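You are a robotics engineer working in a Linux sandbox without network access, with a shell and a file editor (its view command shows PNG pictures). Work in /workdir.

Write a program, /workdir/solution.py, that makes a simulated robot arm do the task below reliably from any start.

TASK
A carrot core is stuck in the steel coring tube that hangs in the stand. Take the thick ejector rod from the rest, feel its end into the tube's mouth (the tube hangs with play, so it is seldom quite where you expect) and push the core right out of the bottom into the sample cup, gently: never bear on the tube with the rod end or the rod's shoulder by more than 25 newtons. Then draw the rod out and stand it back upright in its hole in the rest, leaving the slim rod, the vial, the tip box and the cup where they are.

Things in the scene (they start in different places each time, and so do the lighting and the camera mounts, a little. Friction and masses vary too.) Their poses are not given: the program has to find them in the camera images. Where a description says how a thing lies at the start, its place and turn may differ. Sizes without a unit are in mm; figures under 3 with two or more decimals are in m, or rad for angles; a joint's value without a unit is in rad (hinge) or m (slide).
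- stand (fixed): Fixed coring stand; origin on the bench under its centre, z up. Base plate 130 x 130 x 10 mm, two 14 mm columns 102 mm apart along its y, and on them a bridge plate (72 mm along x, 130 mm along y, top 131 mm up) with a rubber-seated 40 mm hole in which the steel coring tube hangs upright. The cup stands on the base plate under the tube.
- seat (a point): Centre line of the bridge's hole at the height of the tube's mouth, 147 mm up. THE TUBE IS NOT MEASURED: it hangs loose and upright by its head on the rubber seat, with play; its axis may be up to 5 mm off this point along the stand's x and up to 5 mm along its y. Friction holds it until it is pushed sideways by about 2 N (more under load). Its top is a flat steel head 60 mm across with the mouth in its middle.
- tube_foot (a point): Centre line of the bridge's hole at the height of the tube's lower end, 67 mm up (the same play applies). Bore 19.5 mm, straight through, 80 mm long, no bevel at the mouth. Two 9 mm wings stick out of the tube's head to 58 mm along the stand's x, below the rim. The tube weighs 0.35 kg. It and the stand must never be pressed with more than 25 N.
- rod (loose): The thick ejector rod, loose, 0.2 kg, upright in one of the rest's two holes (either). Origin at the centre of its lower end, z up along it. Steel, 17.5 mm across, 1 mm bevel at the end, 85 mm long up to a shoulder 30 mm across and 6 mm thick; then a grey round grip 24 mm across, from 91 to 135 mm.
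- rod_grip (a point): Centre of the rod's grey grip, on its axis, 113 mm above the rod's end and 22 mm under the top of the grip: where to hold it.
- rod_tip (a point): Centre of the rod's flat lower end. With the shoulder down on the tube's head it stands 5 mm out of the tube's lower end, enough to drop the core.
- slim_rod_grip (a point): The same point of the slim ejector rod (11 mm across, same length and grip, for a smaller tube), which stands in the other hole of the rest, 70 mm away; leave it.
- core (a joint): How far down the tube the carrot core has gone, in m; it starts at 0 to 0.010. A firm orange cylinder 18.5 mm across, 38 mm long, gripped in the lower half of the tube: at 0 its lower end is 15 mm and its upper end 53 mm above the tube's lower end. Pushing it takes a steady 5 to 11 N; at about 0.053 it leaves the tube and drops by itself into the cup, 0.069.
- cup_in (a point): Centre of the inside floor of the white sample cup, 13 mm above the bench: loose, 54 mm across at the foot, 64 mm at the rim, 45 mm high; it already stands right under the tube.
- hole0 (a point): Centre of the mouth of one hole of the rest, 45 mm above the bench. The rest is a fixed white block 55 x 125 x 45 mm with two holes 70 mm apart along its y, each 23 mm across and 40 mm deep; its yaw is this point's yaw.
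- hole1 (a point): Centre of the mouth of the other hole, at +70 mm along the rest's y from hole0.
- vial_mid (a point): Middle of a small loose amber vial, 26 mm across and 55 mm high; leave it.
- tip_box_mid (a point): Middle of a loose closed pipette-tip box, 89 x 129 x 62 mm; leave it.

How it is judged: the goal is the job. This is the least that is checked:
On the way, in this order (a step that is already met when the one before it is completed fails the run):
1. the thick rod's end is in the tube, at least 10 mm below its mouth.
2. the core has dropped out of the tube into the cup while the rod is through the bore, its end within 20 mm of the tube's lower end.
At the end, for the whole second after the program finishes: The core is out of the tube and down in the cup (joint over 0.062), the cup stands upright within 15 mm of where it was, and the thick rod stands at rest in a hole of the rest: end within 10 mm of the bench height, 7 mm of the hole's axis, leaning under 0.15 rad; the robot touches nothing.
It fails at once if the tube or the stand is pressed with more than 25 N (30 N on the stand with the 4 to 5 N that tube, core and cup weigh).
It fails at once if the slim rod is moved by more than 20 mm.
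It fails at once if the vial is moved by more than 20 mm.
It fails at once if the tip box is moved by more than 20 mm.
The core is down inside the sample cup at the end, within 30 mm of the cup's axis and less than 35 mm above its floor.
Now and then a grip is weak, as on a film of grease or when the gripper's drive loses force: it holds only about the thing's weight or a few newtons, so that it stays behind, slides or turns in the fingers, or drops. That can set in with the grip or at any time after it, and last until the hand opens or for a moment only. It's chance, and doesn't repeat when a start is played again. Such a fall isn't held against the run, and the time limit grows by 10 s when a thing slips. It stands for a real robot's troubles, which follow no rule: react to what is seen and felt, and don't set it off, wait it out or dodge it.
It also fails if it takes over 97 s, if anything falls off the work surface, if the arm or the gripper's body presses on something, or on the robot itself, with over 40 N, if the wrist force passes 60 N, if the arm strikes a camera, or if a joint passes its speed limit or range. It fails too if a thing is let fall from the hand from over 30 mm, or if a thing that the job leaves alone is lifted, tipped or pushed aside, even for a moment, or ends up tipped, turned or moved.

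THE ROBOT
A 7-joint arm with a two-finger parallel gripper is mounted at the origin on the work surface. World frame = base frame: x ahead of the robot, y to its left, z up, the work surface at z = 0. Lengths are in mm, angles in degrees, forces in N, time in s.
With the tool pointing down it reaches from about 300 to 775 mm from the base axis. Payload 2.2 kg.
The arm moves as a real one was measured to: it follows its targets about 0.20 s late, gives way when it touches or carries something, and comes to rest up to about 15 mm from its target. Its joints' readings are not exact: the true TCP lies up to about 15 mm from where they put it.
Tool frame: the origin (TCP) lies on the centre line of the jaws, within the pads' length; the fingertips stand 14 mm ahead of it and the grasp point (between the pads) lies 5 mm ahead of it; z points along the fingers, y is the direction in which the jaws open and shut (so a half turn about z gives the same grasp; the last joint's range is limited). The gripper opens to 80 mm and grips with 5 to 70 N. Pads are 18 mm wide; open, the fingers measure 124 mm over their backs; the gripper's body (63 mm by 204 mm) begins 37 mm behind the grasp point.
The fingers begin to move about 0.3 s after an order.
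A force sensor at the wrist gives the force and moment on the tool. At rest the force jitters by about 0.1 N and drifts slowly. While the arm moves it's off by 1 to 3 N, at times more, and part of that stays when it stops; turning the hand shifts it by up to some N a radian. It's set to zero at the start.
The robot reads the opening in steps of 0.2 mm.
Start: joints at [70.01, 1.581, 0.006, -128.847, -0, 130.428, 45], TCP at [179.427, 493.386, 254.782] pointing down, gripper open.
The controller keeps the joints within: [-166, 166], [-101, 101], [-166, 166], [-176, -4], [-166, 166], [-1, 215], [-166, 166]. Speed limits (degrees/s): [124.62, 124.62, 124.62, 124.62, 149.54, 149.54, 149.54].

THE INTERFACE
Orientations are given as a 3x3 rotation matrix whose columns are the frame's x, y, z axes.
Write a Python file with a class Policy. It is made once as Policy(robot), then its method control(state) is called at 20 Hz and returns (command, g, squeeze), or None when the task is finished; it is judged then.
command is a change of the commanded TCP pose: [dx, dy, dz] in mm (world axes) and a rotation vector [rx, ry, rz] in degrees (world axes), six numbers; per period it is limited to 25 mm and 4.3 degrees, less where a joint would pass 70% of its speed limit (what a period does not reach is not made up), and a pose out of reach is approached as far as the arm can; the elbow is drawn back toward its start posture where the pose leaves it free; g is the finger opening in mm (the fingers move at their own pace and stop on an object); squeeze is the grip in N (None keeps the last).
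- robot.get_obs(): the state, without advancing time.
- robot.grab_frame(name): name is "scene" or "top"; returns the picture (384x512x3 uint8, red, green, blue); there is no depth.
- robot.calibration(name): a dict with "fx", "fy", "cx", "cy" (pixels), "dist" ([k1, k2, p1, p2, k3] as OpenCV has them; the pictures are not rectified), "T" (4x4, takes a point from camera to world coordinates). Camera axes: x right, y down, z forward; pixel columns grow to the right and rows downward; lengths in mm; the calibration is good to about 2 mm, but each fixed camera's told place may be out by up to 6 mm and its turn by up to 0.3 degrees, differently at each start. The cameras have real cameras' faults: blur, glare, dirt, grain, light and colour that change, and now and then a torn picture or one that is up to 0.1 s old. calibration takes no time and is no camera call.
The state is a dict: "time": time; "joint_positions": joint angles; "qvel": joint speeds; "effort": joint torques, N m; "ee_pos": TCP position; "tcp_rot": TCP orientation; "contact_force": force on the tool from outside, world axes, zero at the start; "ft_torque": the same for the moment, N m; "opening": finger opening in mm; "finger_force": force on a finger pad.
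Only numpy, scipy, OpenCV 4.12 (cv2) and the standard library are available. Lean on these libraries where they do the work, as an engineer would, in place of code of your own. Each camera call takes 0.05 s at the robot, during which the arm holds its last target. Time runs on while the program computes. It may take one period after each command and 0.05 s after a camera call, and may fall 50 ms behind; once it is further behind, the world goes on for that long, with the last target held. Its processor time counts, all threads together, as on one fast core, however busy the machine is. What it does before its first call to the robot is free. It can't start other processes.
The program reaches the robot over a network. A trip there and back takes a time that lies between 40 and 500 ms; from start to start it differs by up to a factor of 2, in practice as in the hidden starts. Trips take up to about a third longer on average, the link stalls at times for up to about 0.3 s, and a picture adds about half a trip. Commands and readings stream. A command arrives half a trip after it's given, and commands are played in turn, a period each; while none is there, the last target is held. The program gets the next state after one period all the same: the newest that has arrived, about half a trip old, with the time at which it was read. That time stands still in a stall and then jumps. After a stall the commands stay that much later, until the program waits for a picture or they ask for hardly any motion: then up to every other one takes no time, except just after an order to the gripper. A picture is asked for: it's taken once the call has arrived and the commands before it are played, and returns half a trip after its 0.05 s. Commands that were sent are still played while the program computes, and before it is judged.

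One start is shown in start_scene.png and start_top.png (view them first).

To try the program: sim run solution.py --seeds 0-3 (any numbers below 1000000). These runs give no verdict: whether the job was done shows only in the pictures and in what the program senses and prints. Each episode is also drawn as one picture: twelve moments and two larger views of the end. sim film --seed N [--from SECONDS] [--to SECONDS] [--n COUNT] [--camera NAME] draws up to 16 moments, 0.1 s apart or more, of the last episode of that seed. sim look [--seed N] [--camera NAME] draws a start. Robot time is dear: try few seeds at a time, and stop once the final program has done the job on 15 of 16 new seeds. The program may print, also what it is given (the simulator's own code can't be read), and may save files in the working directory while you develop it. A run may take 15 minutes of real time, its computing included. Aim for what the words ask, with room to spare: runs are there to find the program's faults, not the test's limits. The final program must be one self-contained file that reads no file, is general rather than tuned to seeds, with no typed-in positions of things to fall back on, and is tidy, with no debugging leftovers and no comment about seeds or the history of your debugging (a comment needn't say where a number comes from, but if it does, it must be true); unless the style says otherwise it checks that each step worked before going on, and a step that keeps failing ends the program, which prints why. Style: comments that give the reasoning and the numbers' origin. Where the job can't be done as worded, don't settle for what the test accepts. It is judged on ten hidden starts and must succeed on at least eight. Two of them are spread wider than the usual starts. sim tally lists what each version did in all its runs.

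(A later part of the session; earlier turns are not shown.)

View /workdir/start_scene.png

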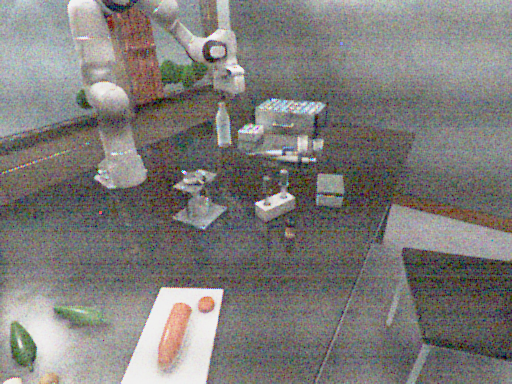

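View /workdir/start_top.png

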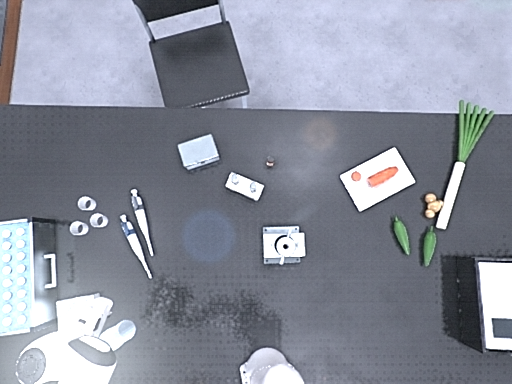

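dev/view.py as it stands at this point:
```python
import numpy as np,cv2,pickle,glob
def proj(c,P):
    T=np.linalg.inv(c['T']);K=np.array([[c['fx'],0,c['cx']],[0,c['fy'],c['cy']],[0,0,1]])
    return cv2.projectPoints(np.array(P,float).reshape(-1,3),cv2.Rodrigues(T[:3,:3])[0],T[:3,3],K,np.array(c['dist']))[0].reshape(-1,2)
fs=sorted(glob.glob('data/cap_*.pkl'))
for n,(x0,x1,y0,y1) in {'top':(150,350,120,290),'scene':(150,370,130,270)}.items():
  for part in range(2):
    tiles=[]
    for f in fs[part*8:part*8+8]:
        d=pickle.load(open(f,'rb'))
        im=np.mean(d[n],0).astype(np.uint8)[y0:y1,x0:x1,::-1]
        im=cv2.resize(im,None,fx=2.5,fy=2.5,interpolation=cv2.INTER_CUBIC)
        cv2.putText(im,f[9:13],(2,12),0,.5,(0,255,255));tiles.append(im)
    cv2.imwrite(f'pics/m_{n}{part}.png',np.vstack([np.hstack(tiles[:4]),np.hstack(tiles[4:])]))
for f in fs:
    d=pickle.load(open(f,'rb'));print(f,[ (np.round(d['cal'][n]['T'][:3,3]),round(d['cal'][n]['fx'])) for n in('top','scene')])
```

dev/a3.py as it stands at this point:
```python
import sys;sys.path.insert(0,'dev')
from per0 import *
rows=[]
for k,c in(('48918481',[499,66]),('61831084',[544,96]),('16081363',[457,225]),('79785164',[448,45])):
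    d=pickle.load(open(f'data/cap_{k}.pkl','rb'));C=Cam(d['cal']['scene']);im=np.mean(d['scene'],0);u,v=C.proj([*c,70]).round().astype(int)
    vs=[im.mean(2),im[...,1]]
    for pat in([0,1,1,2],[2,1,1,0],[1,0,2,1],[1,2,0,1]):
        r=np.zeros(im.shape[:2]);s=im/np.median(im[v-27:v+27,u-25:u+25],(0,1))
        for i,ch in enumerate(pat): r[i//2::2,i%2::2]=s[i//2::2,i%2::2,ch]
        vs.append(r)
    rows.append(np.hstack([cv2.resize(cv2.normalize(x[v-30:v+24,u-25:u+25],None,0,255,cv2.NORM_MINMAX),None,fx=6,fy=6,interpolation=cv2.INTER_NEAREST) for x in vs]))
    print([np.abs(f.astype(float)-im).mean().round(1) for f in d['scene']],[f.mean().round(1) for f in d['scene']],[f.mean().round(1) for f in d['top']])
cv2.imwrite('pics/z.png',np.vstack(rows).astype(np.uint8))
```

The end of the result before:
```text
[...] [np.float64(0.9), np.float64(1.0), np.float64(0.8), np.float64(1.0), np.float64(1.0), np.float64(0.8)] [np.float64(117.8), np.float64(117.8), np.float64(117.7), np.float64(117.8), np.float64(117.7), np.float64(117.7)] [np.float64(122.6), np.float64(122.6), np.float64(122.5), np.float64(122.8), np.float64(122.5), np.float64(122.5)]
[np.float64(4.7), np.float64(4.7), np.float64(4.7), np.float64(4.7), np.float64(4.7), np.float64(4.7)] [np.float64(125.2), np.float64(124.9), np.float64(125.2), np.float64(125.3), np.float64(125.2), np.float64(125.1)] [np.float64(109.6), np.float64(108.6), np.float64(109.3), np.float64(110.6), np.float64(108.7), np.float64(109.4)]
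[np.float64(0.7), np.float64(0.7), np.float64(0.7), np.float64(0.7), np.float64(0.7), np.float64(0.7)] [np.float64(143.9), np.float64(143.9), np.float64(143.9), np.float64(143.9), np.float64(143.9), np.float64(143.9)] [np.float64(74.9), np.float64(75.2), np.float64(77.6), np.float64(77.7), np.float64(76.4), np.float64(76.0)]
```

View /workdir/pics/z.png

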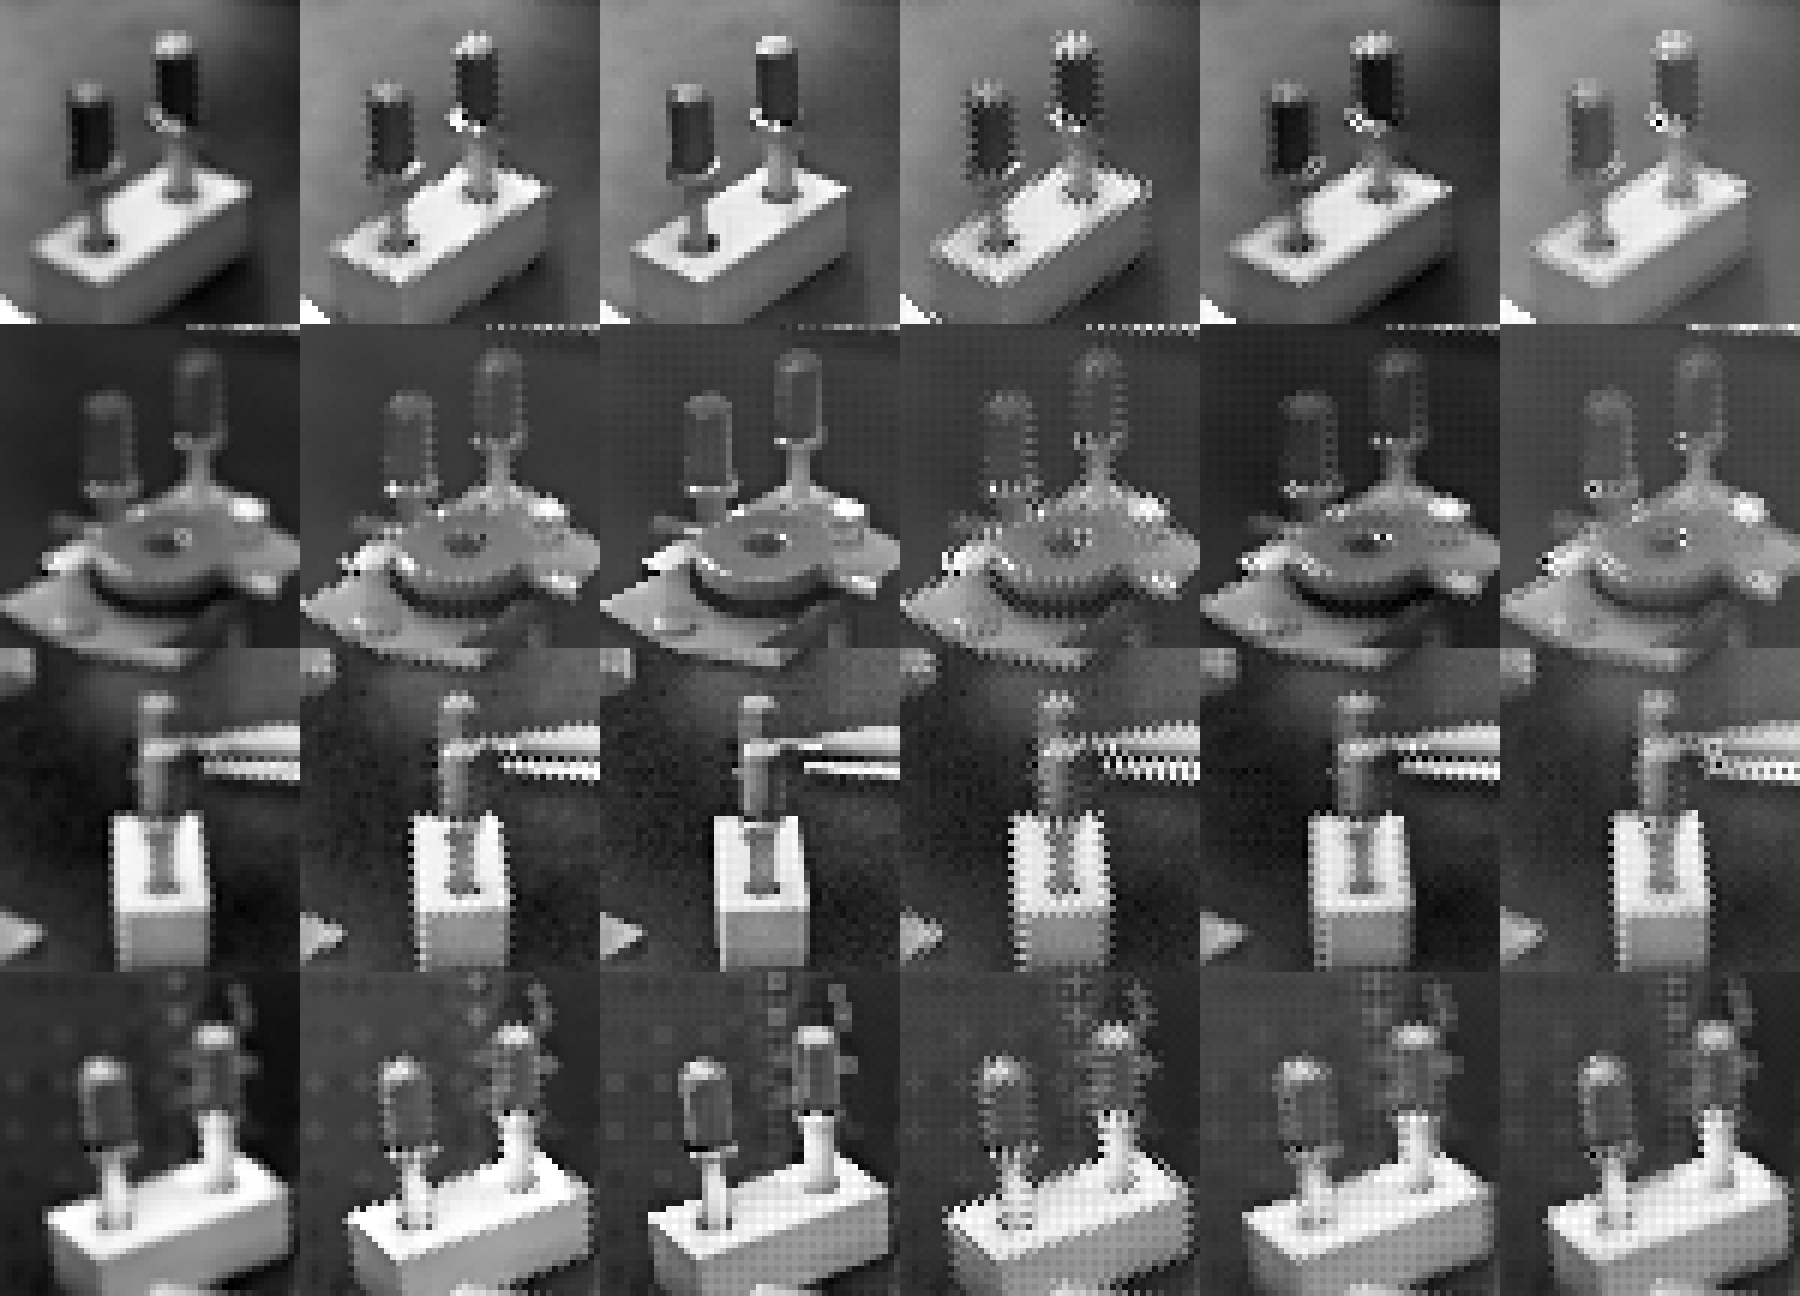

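```bash
cd /workdir; cat > dev/vis.py <<'E'
import cv2
import numpy as np
from scipy.optimize import least_squares
from scipy.spatial.transform import Rotation

cv2.setNumThreads(1)

# ---------------------------------------------------------------------------------------------
# Sizes in mm, from the task description.
# ---------------------------------------------------------------------------------------------
REST_SIZE, REST_TOP, HOLE_R, HOLE_PITCH, HOLE_FLOOR = (55, 125), 45, 11.5, 70, 5
THICK_R, SLIM_R, SHOULDER_R, GRIP_R = 8.75, 5.5, 15, 12
SHAFT_LEN, GRIP_FROM, GRIP_MID, ROD_LEN = 85, 91, 113, 135
BRIDGE_SIZE, BRIDGE_TOP, BASE_SIZE, BASE_TOP = (72, 130), 131, (130, 130), 10
MOUTH_Z, MOUTH_R, HEAD_R, TUBE_LEN = 147, 9.75, 30, 80
REACH = (300, 775)
UP = np.array([0.0, 0.0, 1.0])


class Failure(Exception):
    """A step could not be done; the message says why."""


def heading(angle):
    return np.array([np.cos(angle), np.sin(angle), 0.0])


def at(xy, z):
    return np.array([xy[0], xy[1], z], float)


def circle(centre, radius, n=24):
    a = np.linspace(0, 2 * np.pi, n, endpoint=False)
    return centre + radius * np.c_[np.cos(a), np.sin(a), 0 * a]


def rectangle(centre, yaw, size):
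    ex, ey = heading(yaw) * size[0] / 2, heading(yaw + np.pi / 2) * size[1] / 2
    return centre + np.array([ex + ey, ey - ex, -ex - ey, ex - ey])


def cylinder(xy, radius, z0, z1):
    return np.vstack([circle(at(xy, z0), radius), circle(at(xy, z1), radius)])


def hole_centres(rest):
    """The two holes of a rest at (x, y, yaw), at bench height."""
    along = heading(rest[2] + np.pi / 2) * HOLE_PITCH / 2
    return at(rest, 0) + np.array([-along, along])


# ---------------------------------------------------------------------------------------------
# Vision
# ---------------------------------------------------------------------------------------------
class Camera:
    def __init__(self, robot, name):
        cal = robot.calibration(name)
        self.robot, self.name = robot, name
        self.focal = np.array([cal["fx"], cal["fy"]])
        self.centre = np.array([cal["cx"], cal["cy"]])
        self.dist = np.array(cal["dist"], float)
        pose = np.array(cal["T"], float)
        self.rot, self.pos = pose[:3, :3], pose[:3, 3]

    def project(self, points):
        """OpenCV's lens model, written out because cv2.projectPoints also builds a Jacobian,
        which is too slow for whole grids of points."""
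        p = (np.asarray(points, float) - self.pos) @ self.rot
        x, y = p[..., 0] / p[..., 2], p[..., 1] / p[..., 2]
        k1, k2, p1, p2, k3 = self.dist
        r = x * x + y * y
        radial = 1 + r * (k1 + r * (k2 + r * k3))
        u = x * radial + 2 * p1 * x * y + p2 * (r + 2 * x * x)
        v = y * radial + 2 * p2 * x * y + p1 * (r + 2 * y * y)
        return np.stack([u, v], -1) * self.focal + self.centre

    def sample(self, image, points):
        """Brightness at world points (any array shape ending in 3)."""
        uv = self.project(points).astype(np.float32)
        flat = uv.reshape(-1, uv.shape[-2], 2)
        return cv2.remap(image, flat, None, cv2.INTER_LINEAR,
                         borderMode=cv2.BORDER_REPLICATE).reshape(uv.shape[:-1])

    def picture(self, count):
        """A grey picture from several frames. The median throws out a torn frame; clipping to
        it and then averaging keeps the better noise of a mean."""
        frames = np.array([self.robot.grab_frame(self.name) for _ in range(count)], np.float32)
        frames = np.array([self.grey(f) for f in frames])
        median = np.median(frames, 0)
        limit = 4 * np.abs(frames - median)[:, ::4, ::4].mean() + 2
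        return np.clip(frames, median - limit, median + limit).mean(0).astype(np.float32)

    def grey(self, rgb):
        if self.name == "top":
            return rgb @ np.array([0.299, 0.587, 0.114], np.float32)
        # The scene camera interpolates an RGGB mosaic, which frays every edge. The things of
        # interest are grey, so each pixel's own colour, white-balanced, is a sharper picture.
        level = np.median(rgb[::4, ::4].reshape(-1, 3) / (rgb[::4, ::4, 1].reshape(-1, 1) + 1), 0)
        out = rgb[..., 1].copy()
        out[0::2, 0::2] = rgb[0::2, 0::2, 0] * level[1] / level[0]
        out[1::2, 1::2] = rgb[1::2, 1::2, 2] * level[1] / level[2]
        return out


class Sketch:
    """Fits a drawing of convex patches to a window of a picture. Only the shapes are known:
    each patch's brightness is solved for, so the fit holds under any lighting."""
    FINE = 6  # drawing pixels per picture pixel

    def __init__(self, camera, image, points, margin):
        uv = camera.project(points)
        size = np.array(image.shape[::-1])
        self.low = np.clip(np.floor(uv.min(0) - margin).astype(int), 0, size - 2)
        high = np.clip(np.ceil(uv.max(0) + margin).astype(int), self.low + 2, size)
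        self.camera = camera
        self.pixels = image[self.low[1]:high[1], self.low[0]:high[0]]
        v, u = np.meshgrid(*(np.linspace(-1, 1, n) for n in self.pixels.shape), indexing="ij")
        self.u, self.v = u, v

    def draw(self, patches, shift=(0, 0), blur=0.6):
        """Paints (label, points) patches back to front; returns each label's cover per pixel."""
        h, w = self.pixels.shape
        canvas = np.zeros((h * self.FINE, w * self.FINE), np.uint8)
        names = ["ground"]
        for name, points in patches:
            if name not in names:
                names.append(name)
            uv = (self.camera.project(points) + shift - self.low + 0.5) * self.FINE - 0.5
            hull = cv2.convexHull(np.round(uv * 16).astype(np.int32))
            cv2.fillConvexPoly(canvas, hull, names.index(name), cv2.LINE_8, 4)
        return {name: cv2.GaussianBlur(cv2.resize((canvas == i).astype(np.float32), (w, h),
                                                  interpolation=cv2.INTER_AREA), (5, 5), blur)
                for i, name in enumerate(names)}

    def near(self, points, shift=(0, 0)):
        return self.draw([("in", points)], shift)["in"] > 0.5

    def misfit(self, cover, use, shaded=("ground",)):
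        """What the best brightnesses leave unexplained; `shaded` labels may have a gradient."""
        columns = list(cover.values())
        columns += [cover[name] * ramp for name in shaded for ramp in (self.u, self.v)]
        a, b = np.array([c[use] for c in columns], float).T, self.pixels[use]
        return a @ np.linalg.solve(a.T @ a + 1e-3 * np.eye(len(columns)), a.T @ b) - b


def refine(residual, start, step, rounds=8):
    """Least squares with differences wide enough to span the drawing's pixels."""
    def jacobian(x):
        return np.array([(residual(x + d) - residual(x - d)) / (2 * d.sum())
                         for d in np.diag(step)]).T
    scale = max(np.abs(residual(np.array(start, float))).mean(), 1.0)
    return least_squares(residual, start, jacobian, x_scale=step, loss="soft_l1", f_scale=scale,
                         ftol=2e-3, max_nfev=rounds).x


def bench_grid(z, step):
    """Points at height z over the arm's reach ahead of it, and which of them it can reach."""
    x, y = np.meshgrid(np.arange(180, 860, step), np.arange(-520, 560, step), indexing="ij")
    radius = np.hypot(x, y)
    return np.stack([x, y, 0 * x + z], -1), (radius > REACH[0]) & (radius < REACH[1])


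def outline_steps(camera, image, centres, yaw, size, gap=3.0):
    """Brightness inside minus outside along a rectangle's sides: [centre, side, point]."""
    t = np.linspace(-0.9, 0.9, 14)[:, None]
    inner, outer = [], []
    for k in range(4):
        normal, along = heading(yaw + k * np.pi / 2), heading(yaw + (k + 1) * np.pi / 2)
        side = normal * size[k % 2] / 2 + t * along * size[1 - k % 2] / 2
        inner.append(side - gap * normal)
        outer.append(side + gap * normal)
    centres = np.asarray(centres)[:, None, None]
    return (camera.sample(image, centres + np.array(inner))
            - camera.sample(image, centres + np.array(outer)))


def peaks(score, count, radius):
    """Indices of the best local maxima of a score map."""
    top = cv2.dilate(score, np.ones((2 * radius + 1,) * 2, np.uint8))
    index = np.argwhere((score == top) & (score > 0))
    return [tuple(i) for i in index[np.argsort(-score[tuple(index.T)])[:count]]]


def offsets(reach, step):
    r = np.arange(-reach, reach + step / 2, step)
    return np.array([(x, y, 0) for x in r for y in r], float)


def rest_patches(camera, rest, radii=(7, 7), lean=(0, 0), grow=0.0):
    """The rest and its rods as `camera` sees them; `lean` shifts each rod across the view."""
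    size = np.add(REST_SIZE, 2 * grow)
    top = rectangle(at(rest, REST_TOP), rest[2], size)
    foot = rectangle(at(rest, 0), rest[2], size)
    patches = []
    for k in range(4):
        middle = (top[k - 1] + top[k]) / 2
        if (middle - at(rest, REST_TOP)) @ (camera.pos - middle) > 0:
            patches.append((f"side{k}", np.vstack([top[[k - 1, k]], foot[[k - 1, k]]])))
    patches.append(("rest", top))
    holes = hole_centres(rest)
    patches += [("hole", circle(at(h, REST_TOP), HOLE_R)) for h in holes]
    for i in np.argsort(-np.linalg.norm(holes - camera.pos, axis=1)):
        view = at(holes[i] - camera.pos, 0)
        view /= np.linalg.norm(view)
        across = np.cross(view, UP)
        axis, r = holes[i] + lean[i] * across, radii[i]
        # The shaft is seen down to the hole's near rim, and is lit differently left and right.
        rim = np.array([axis + s * across - view * np.sqrt(max(HOLE_R ** 2 - s * s, 0))
                        for s in np.linspace(-r, r, 7)])
        for name, part in (("left", rim[:4]), ("right", rim[3:])):
            above = [at(axis + (p - axis) @ across * across, HOLE_FLOOR + SHAFT_LEN) for p in part]
            patches.append((name, np.vstack([part + REST_TOP * UP, above])))
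        patches += [
            (f"shoulder{i}", cylinder(axis, SHOULDER_R, HOLE_FLOOR + SHAFT_LEN, HOLE_FLOOR + GRIP_FROM)),
            (f"grip{i}", cylinder(axis, GRIP_R, HOLE_FLOOR + GRIP_FROM, HOLE_FLOOR + ROD_LEN)),
            (f"end{i}", circle(at(axis, HOLE_FLOOR + ROD_LEN), GRIP_R))]
    return patches


def find_rest(top, image):
    """(x, y, yaw) of the rest: a bright 55 x 125 mm rectangle with all four edges present."""
    grid, reachable = bench_grid(REST_TOP, 5)
    plan = top.sample(cv2.GaussianBlur(image, (0, 0), 1), grid)
    # A cheap first pass: bright spots no wider than the rest.
    blob = cv2.GaussianBlur(plan, (0, 0), 4) - cv2.GaussianBlur(plan, (0, 0), 12)

    def best_outline(centres, yaws, gap):
        score = np.array([np.sqrt(outline_steps(top, image, centres, a, REST_SIZE, gap).clip(0)).mean(2)
                          for a in yaws])
        score = score.min(2) + score.mean(2)
        a, c = np.unravel_index(score.argmax(), score.shape)
        return score[a, c], centres[c], yaws[a]

    found = [best_outline(grid[i] + offsets(21, 7), np.radians(np.arange(-90, 90, 10)), 7)
             for i in peaks(blob * reachable, 10, 4)]
    found = [best_outline(c + offsets(6, 2), a + np.radians(np.arange(-8, 9, 2)), 3.5)
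             for _, c, a in found]
    found.sort(key=lambda f: -f[0])
    if not found or found[0][0] < 5:
        raise Failure("the rest is not to be seen")
    _, centre, yaw = found[0]
    around = rectangle(centre, yaw, np.add(REST_SIZE, 36))
    sketch = Sketch(top, image, around, 1)
    use = sketch.near(around)
    # Over-exposure makes the white block look larger, hence the free `grow`.
    return refine(lambda x: sketch.misfit(sketch.draw(rest_patches(top, x[:3], grow=x[3])), use),
                  [*centre[:2], yaw, 0], [1, 1, 0.02, 1])[:3]


def find_stand(top, image, rest):
    """The tube's mouth (a dark spot, brighter all round) and the stand's (x, y, yaw)."""
    grid, reachable = bench_grid(MOUTH_Z, 3)
    plan = cv2.GaussianBlur(top.sample(image, grid), (0, 0), 1.1)
    ring = np.zeros((15, 15), np.uint8)
    cv2.circle(ring, (7, 7), 6, 1)
    contrast = cv2.erode(plan, ring) - plan
    # The rods' grips on the white rest look much the same, so keep away from them.
    reachable &= np.linalg.norm(grid[..., :2] - rest[:2], axis=-1) > 85

    def stand_at(mouth):
        centres, yaws = at(mouth, 0) + offsets(6, 3), np.radians(np.arange(-90, 90, 4))
        score = np.array([sum(
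            np.sqrt(outline_steps(top, image, centres + z * UP, a, size).clip(0)).mean((1, 2))
            for z, size in ((BRIDGE_TOP, BRIDGE_SIZE), (BASE_TOP, BASE_SIZE))) for a in yaws])
        a, c = np.unravel_index(score.argmax(), score.shape)
        return score[a, c], np.r_[centres[c, :2], yaws[a]]

    found = [(grid[i], contrast[i], *stand_at(grid[i])) for i in peaks(contrast * reachable, 3, 6)]
    if not found or max(f[1] for f in found) < 10:
        raise Failure("the tube's mouth is not to be seen")
    mouth, _, _, stand = max(found, key=lambda f: np.sqrt(f[1]) * f[2])
    sketch = Sketch(top, image, circle(mouth, 24), 1)
    use = sketch.near(circle(mouth, 22))
    x = refine(lambda x: sketch.misfit(sketch.draw([("mouth", circle(at(x, MOUTH_Z), x[2]))]), use),
               [*mouth[:2], MOUTH_R], [1, 1, 1])
    return at(x, MOUTH_Z), stand


def thick_rod_evidence(scene, image, rest, stand, mouth):
    """Log ratio of the misfits with the thick rod in hole 1 and in hole 0 (positive: hole 0)."""
    holes = hole_centres(rest)
    around = np.vstack([rectangle(at(rest, z), rest[2], np.add(REST_SIZE, 16)) for z in (-4, 50)])
    whole = np.vstack([around] + [cylinder(h, 20, 50, 150) for h in holes])
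    sketch = Sketch(scene, image, whole, 7)
    front = []
    if np.linalg.norm(at(stand, 0) - scene.pos) < np.linalg.norm(at(rest, 0) - scene.pos):
        wing = heading(stand[2]) * 58
        front = [("bridge", np.vstack([rectangle(at(stand, z), stand[2], BRIDGE_SIZE) for z in (123, BRIDGE_TOP)])),
                 ("wing", np.vstack([cylinder(mouth + s * wing, 4.5, 136, 145) for s in (-1, 1)])),
                 ("head", cylinder(mouth, HEAD_R, BRIDGE_TOP, MOUTH_Z))]

    # The two cameras disagree by a few pixels: slide the drawing until it matches.
    cover = sketch.draw(rest_patches(scene, rest) + front)
    use = sketch.near(whole)
    pixels, best = sketch.pixels, (np.inf, None)
    for du in range(-6, 7):
        for dv in range(-6, 7):
            sketch.pixels = np.roll(pixels, (-dv, -du), (0, 1))
            best = min(best, (np.square(sketch.misfit(cover, use)).mean(), (du, dv)))
    sketch.pixels = pixels
    use = sketch.near(whole, best[1])
    x = refine(lambda x: sketch.misfit(sketch.draw(
        rest_patches(scene, np.r_[rest[:2], x[2]], grow=x[3]) + front, x[:2]), use),
        [*best[1], rest[2], 0], [0.3, 0.3, 0.02, 1], 5)
    shift, rest = x[:2], np.r_[rest[:2], x[2]]

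    # Judge on the pixels round the shafts only, less those the stand may hide.
    use = np.any([sketch.near(cylinder(h, 17, REST_TOP, HOLE_FLOOR + SHAFT_LEN), shift) for h in holes], 0)
    hidden = (sketch.draw(front, shift, 1.0)["ground"] < 0.85)
    use &= ~hidden
    if use.sum() < 40:
        return 0.0
    errors=[]
    for radii in ((THICK_R, SLIM_R), (SLIM_R, THICK_R)):
        def residual(x):
            cv=sketch.draw(rest_patches(scene, rest, radii, x[:2], 0), shift+[0,x[2]], 0.5)
            return np.r_[sketch.misfit(cv, use), x * [3,3,6]]
        y=refine(residual, [0, 0, 0], [0.8, 0.8, 0.3], 4)
        errors.append(np.square(residual(y)).mean())
        if DEBUG is not None:
            cv=sketch.draw(rest_patches(scene, rest, radii, y[:2], 0), shift+[0,y[2]], 0.5)
            im=sketch.pixels*.5;im[use]=sketch.pixels[use]+sketch.misfit(cv,use);DEBUG.append(im)
    if DEBUG is not None: DEBUG.append(sketch.pixels);print('   shift',shift.round(1),y.round(1),use.sum(),np.round(errors))
    return np.log(errors[1] / errors[0])
DEBUG=None
E
cat > dev/t1.py <<'E'
import sys,glob,pickle,time;sys.path.insert(0,'dev')
import vis;from vis import *
class Rb:
    def __init__(s,d): s.d=d;s.i={'top':0,'scene':0}
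    def calibration(s,n): return s.d['cal'][n]
    def grab_frame(s,n): s.i[n]+=1;return s.d[n][s.i[n]%len(s.d[n])]
tiles=[];tt=[]
for f in sorted(glob.glob('data/cap_*.pkl')):
    r=Rb(pickle.load(open(f,'rb')));top,sc=Camera(r,'top'),Camera(r,'scene');vis.DEBUG=[]
    t0=time.process_time();it,isc=top.picture(4),sc.picture(5);t1=time.process_time()
    rest=find_rest(top,it);t2=time.process_time();mouth,stand=find_stand(top,it,rest);t3=time.process_time()
    ev=thick_rod_evidence(sc,isc,rest,stand,mouth);t4=time.process_time()
    near=np.argmin(np.linalg.norm(hole_centres(rest)-sc.pos,axis=1))
    print(f[9:13],rest.round(2),mouth.round(1),stand.round(2),'near' if (ev>0)==(near==0) else 'far',round(abs(ev),2),np.diff([t0,t1,t2,t3,t4]).round(2))
    D=vis.DEBUG;lo,hi=D[-1].min(),D[-1].max()
    t=np.zeros((330,660),np.uint8);x=np.hstack([cv2.resize(((i[5:-12,7:-7]-lo)/(hi-lo)*255).clip(0,255),None,fx=5,fy=5,interpolation=0) for i in D])[:330,:660];t[:x.shape[0],:x.shape[1]]=x;cv2.putText(t,f[9:13],(2,12),0,.5,255);tiles.append(t)
    im=cv2.cvtColor(cv2.resize(it,None,fx=3,fy=3,interpolation=cv2.INTER_CUBIC).clip(0,255).astype(np.uint8),8)
    for P in(rectangle(at(rest,45),rest[2],REST_SIZE),rectangle(at(stand,131),stand[2],BRIDGE_SIZE),circle(mouth,9.75),circle(mouth,30)):
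        cv2.polylines(im,[((top.project(P)*3+1)*16).astype(np.int32)],True,(0,0,255),1,16,4)
    tt.append(im[450:870,500:1080])
while len(tiles)%3: tiles.append(tiles[0]*0);tt.append(tt[0]*0)
cv2.imwrite('pics/z.png',np.vstack([np.hstack(tiles[i:i+3]) for i in range(0,len(tiles),3)]))
cv2.imwrite('pics/z2.png',np.vstack([np.hstack(tt[i:i+3]) for i in range(0,len(tiles),3)]))
E
OMP_NUM_THREADS=1 OPENBLAS_NUM_THREADS=1 python3 dev/t1.py
```

View /workdir/pics/z.png

View /workdir/pics/z2.png

```text
   shift [ 0.4 -0.5] [-0.8 -0.9 -0. ] 203 [579. 560.]
1608 [458.43 227.98   0.61] [498.7 -63.8 147. ] [ 4.95e+02 -6.40e+01 -1.00e-01] far 0.03 [0.14 0.8  0.27 0.67]
   shift [-0.2  1.9] [ 0.  -0.1 -0.1] 222 [ 706. 1234.]
2524 [ 3.6772e+02  2.6376e+02 -2.0000e-02] [ 536.9 -102.   147. ] [ 5.4e+02 -1.0e+02 -3.1e-01] near 0.56 [0.08 0.71 0.26 0.55]
   shift [ 1.2 -0.7] [0.3 0.  0. ] 308 [701. 532.]
3281 [ 4.7703e+02  1.1690e+02 -1.1000e-01] [ 533.1 -203.   147. ] [ 5.34e+02 -1.99e+02 -3.80e-01] far 0.28 [0.08 0.52 0.24 0.89]
   shift [-1.   0.1] [0.2 0.3 0. ] 292 [ 910. 1034.]
3496 [ 5.0317e+02  1.4688e+02 -2.0000e-02] [ 644.4 -146.1  147. ] [ 6.51e+02 -1.48e+02 -2.40e-01] near 0.13 [0.06 0.61 0.2  0.51]
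   shift [0.4 1. ] [ 0.7 -0.4  0.1] 334 [485. 308.]
4261 [5.1803e+02 6.9510e+01 2.0000e-01] [ 385.5 -205.8  147. ] [ 387.   -211.     -0.45] far 0.46 [0.07 0.71 0.28 0.69]
   shift [-2.8  0. ] [-1.   1.1  0.1] 317 [602. 614.]
4891 [ 4.9834e+02  6.7060e+01 -9.0000e-02] [ 547.  -189.4  147. ] [ 5.52e+02 -1.96e+02 -2.40e-01] near 0.02 [0.06 0.47 0.2  0.62]
   shift [0.5 1.8] [ 0.2 -0.8  0. ] 227 [1560. 1215.]
5147 [5.6598e+02 2.3412e+02 3.0000e-01] [428.7 -72.6 147. ] [429.   -70.     0.45] far 0.25 [0.08 0.69 0.25 0.59]
   shift [-3.3 -1.5] [0.2 0.1 0. ] 321 [726. 476.]
5466 [ 5.4941e+02  1.3500e+02 -3.3000e-01] [503.5 -46.5 147. ] [504.   -52.    -1.29] far 0.42 [0.07 0.52 0.19 0.51]
   shift [-2.3 -1.1] [-0.  -1.5  0.2] 284 [482. 648.]
5545 [6.0861e+02 2.2595e+02 3.0000e-02] [ 528.3 -140.3  147. ] [ 5.25e+02 -1.42e+02 -3.80e-01] near 0.3 [0.06 0.38 0.18 0.52]
   shift [ 0.2 -1.5] [ 2.3  0.6 -0.1] 166 [390. 552.]
6183 [ 5.4377e+02  9.5980e+01 -2.1000e-01] [640.9 -55.2 147. ] [ 6.42e+02 -5.80e+01 -2.40e-01] near 0.35 [0.06 0.46 0.19 0.59]
   shift [-0.3  0.6] [-0.2  0.6  0. ] 262 [1180.  838.]
6651 [469.54 184.61  -0.  ] [ 507.3 -173.8  147. ] [ 5.07e+02 -1.72e+02 -4.50e-01] far 0.34 [0.08 0.59 0.18 0.46]
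   shift [-1.1 -1.1] [ 0.2  0.6 -0. ] 306 [810. 510.]
6928 [5.3446e+02 1.4687e+02 1.4000e-01] [588.8 -93.7 147. ] [ 5.88e+02 -9.10e+01 -3.80e-01] far 0.46 [0.05 0.46 0.18 0.47]
   shift [-1.4 -2.1] [-0.2 -0.3 -0. ] 327 [1035.  644.]
7104 [ 6.2129e+02  1.3995e+02 -3.9000e-01] [564.8 -70.  147. ] [ 5.61e+02 -7.30e+01 -4.50e-01] far 0.47 [0.06 0.45 0.19 0.51]
   shift [-0.3  0.4] [ 0.7 -5.  -0.2] 234 [ 993. 1398.]
7189 [4.4811e+02 2.1136e+02 2.7000e-01] [ 553.8 -122.   147. ] [ 5.58e+02 -1.21e+02  1.00e-01] near 0.34 [0.05 0.4  0.18 0.47]
   shift [1.7 1.4] [ 1.3  0.2 -0.1] 319 [1252.  757.]
7978 [ 4.4797e+02  4.6100e+01 -3.4000e-01] [ 645.6 -177.8  147. ] [ 6.42e+02 -1.78e+02  3.10e-01] far 0.5 [0.06 0.4  0.16 0.57]
   shift [ 0.  -0.6] [1.5 1.9 0. ] 240 [1169. 1557.]
8491 [598.88 302.4   -0.  ] [500.8 -73.8 147. ] [ 5.01e+02 -7.60e+01  3.80e-01] near 0.29 [0.05 0.51 0.17 0.47]
```

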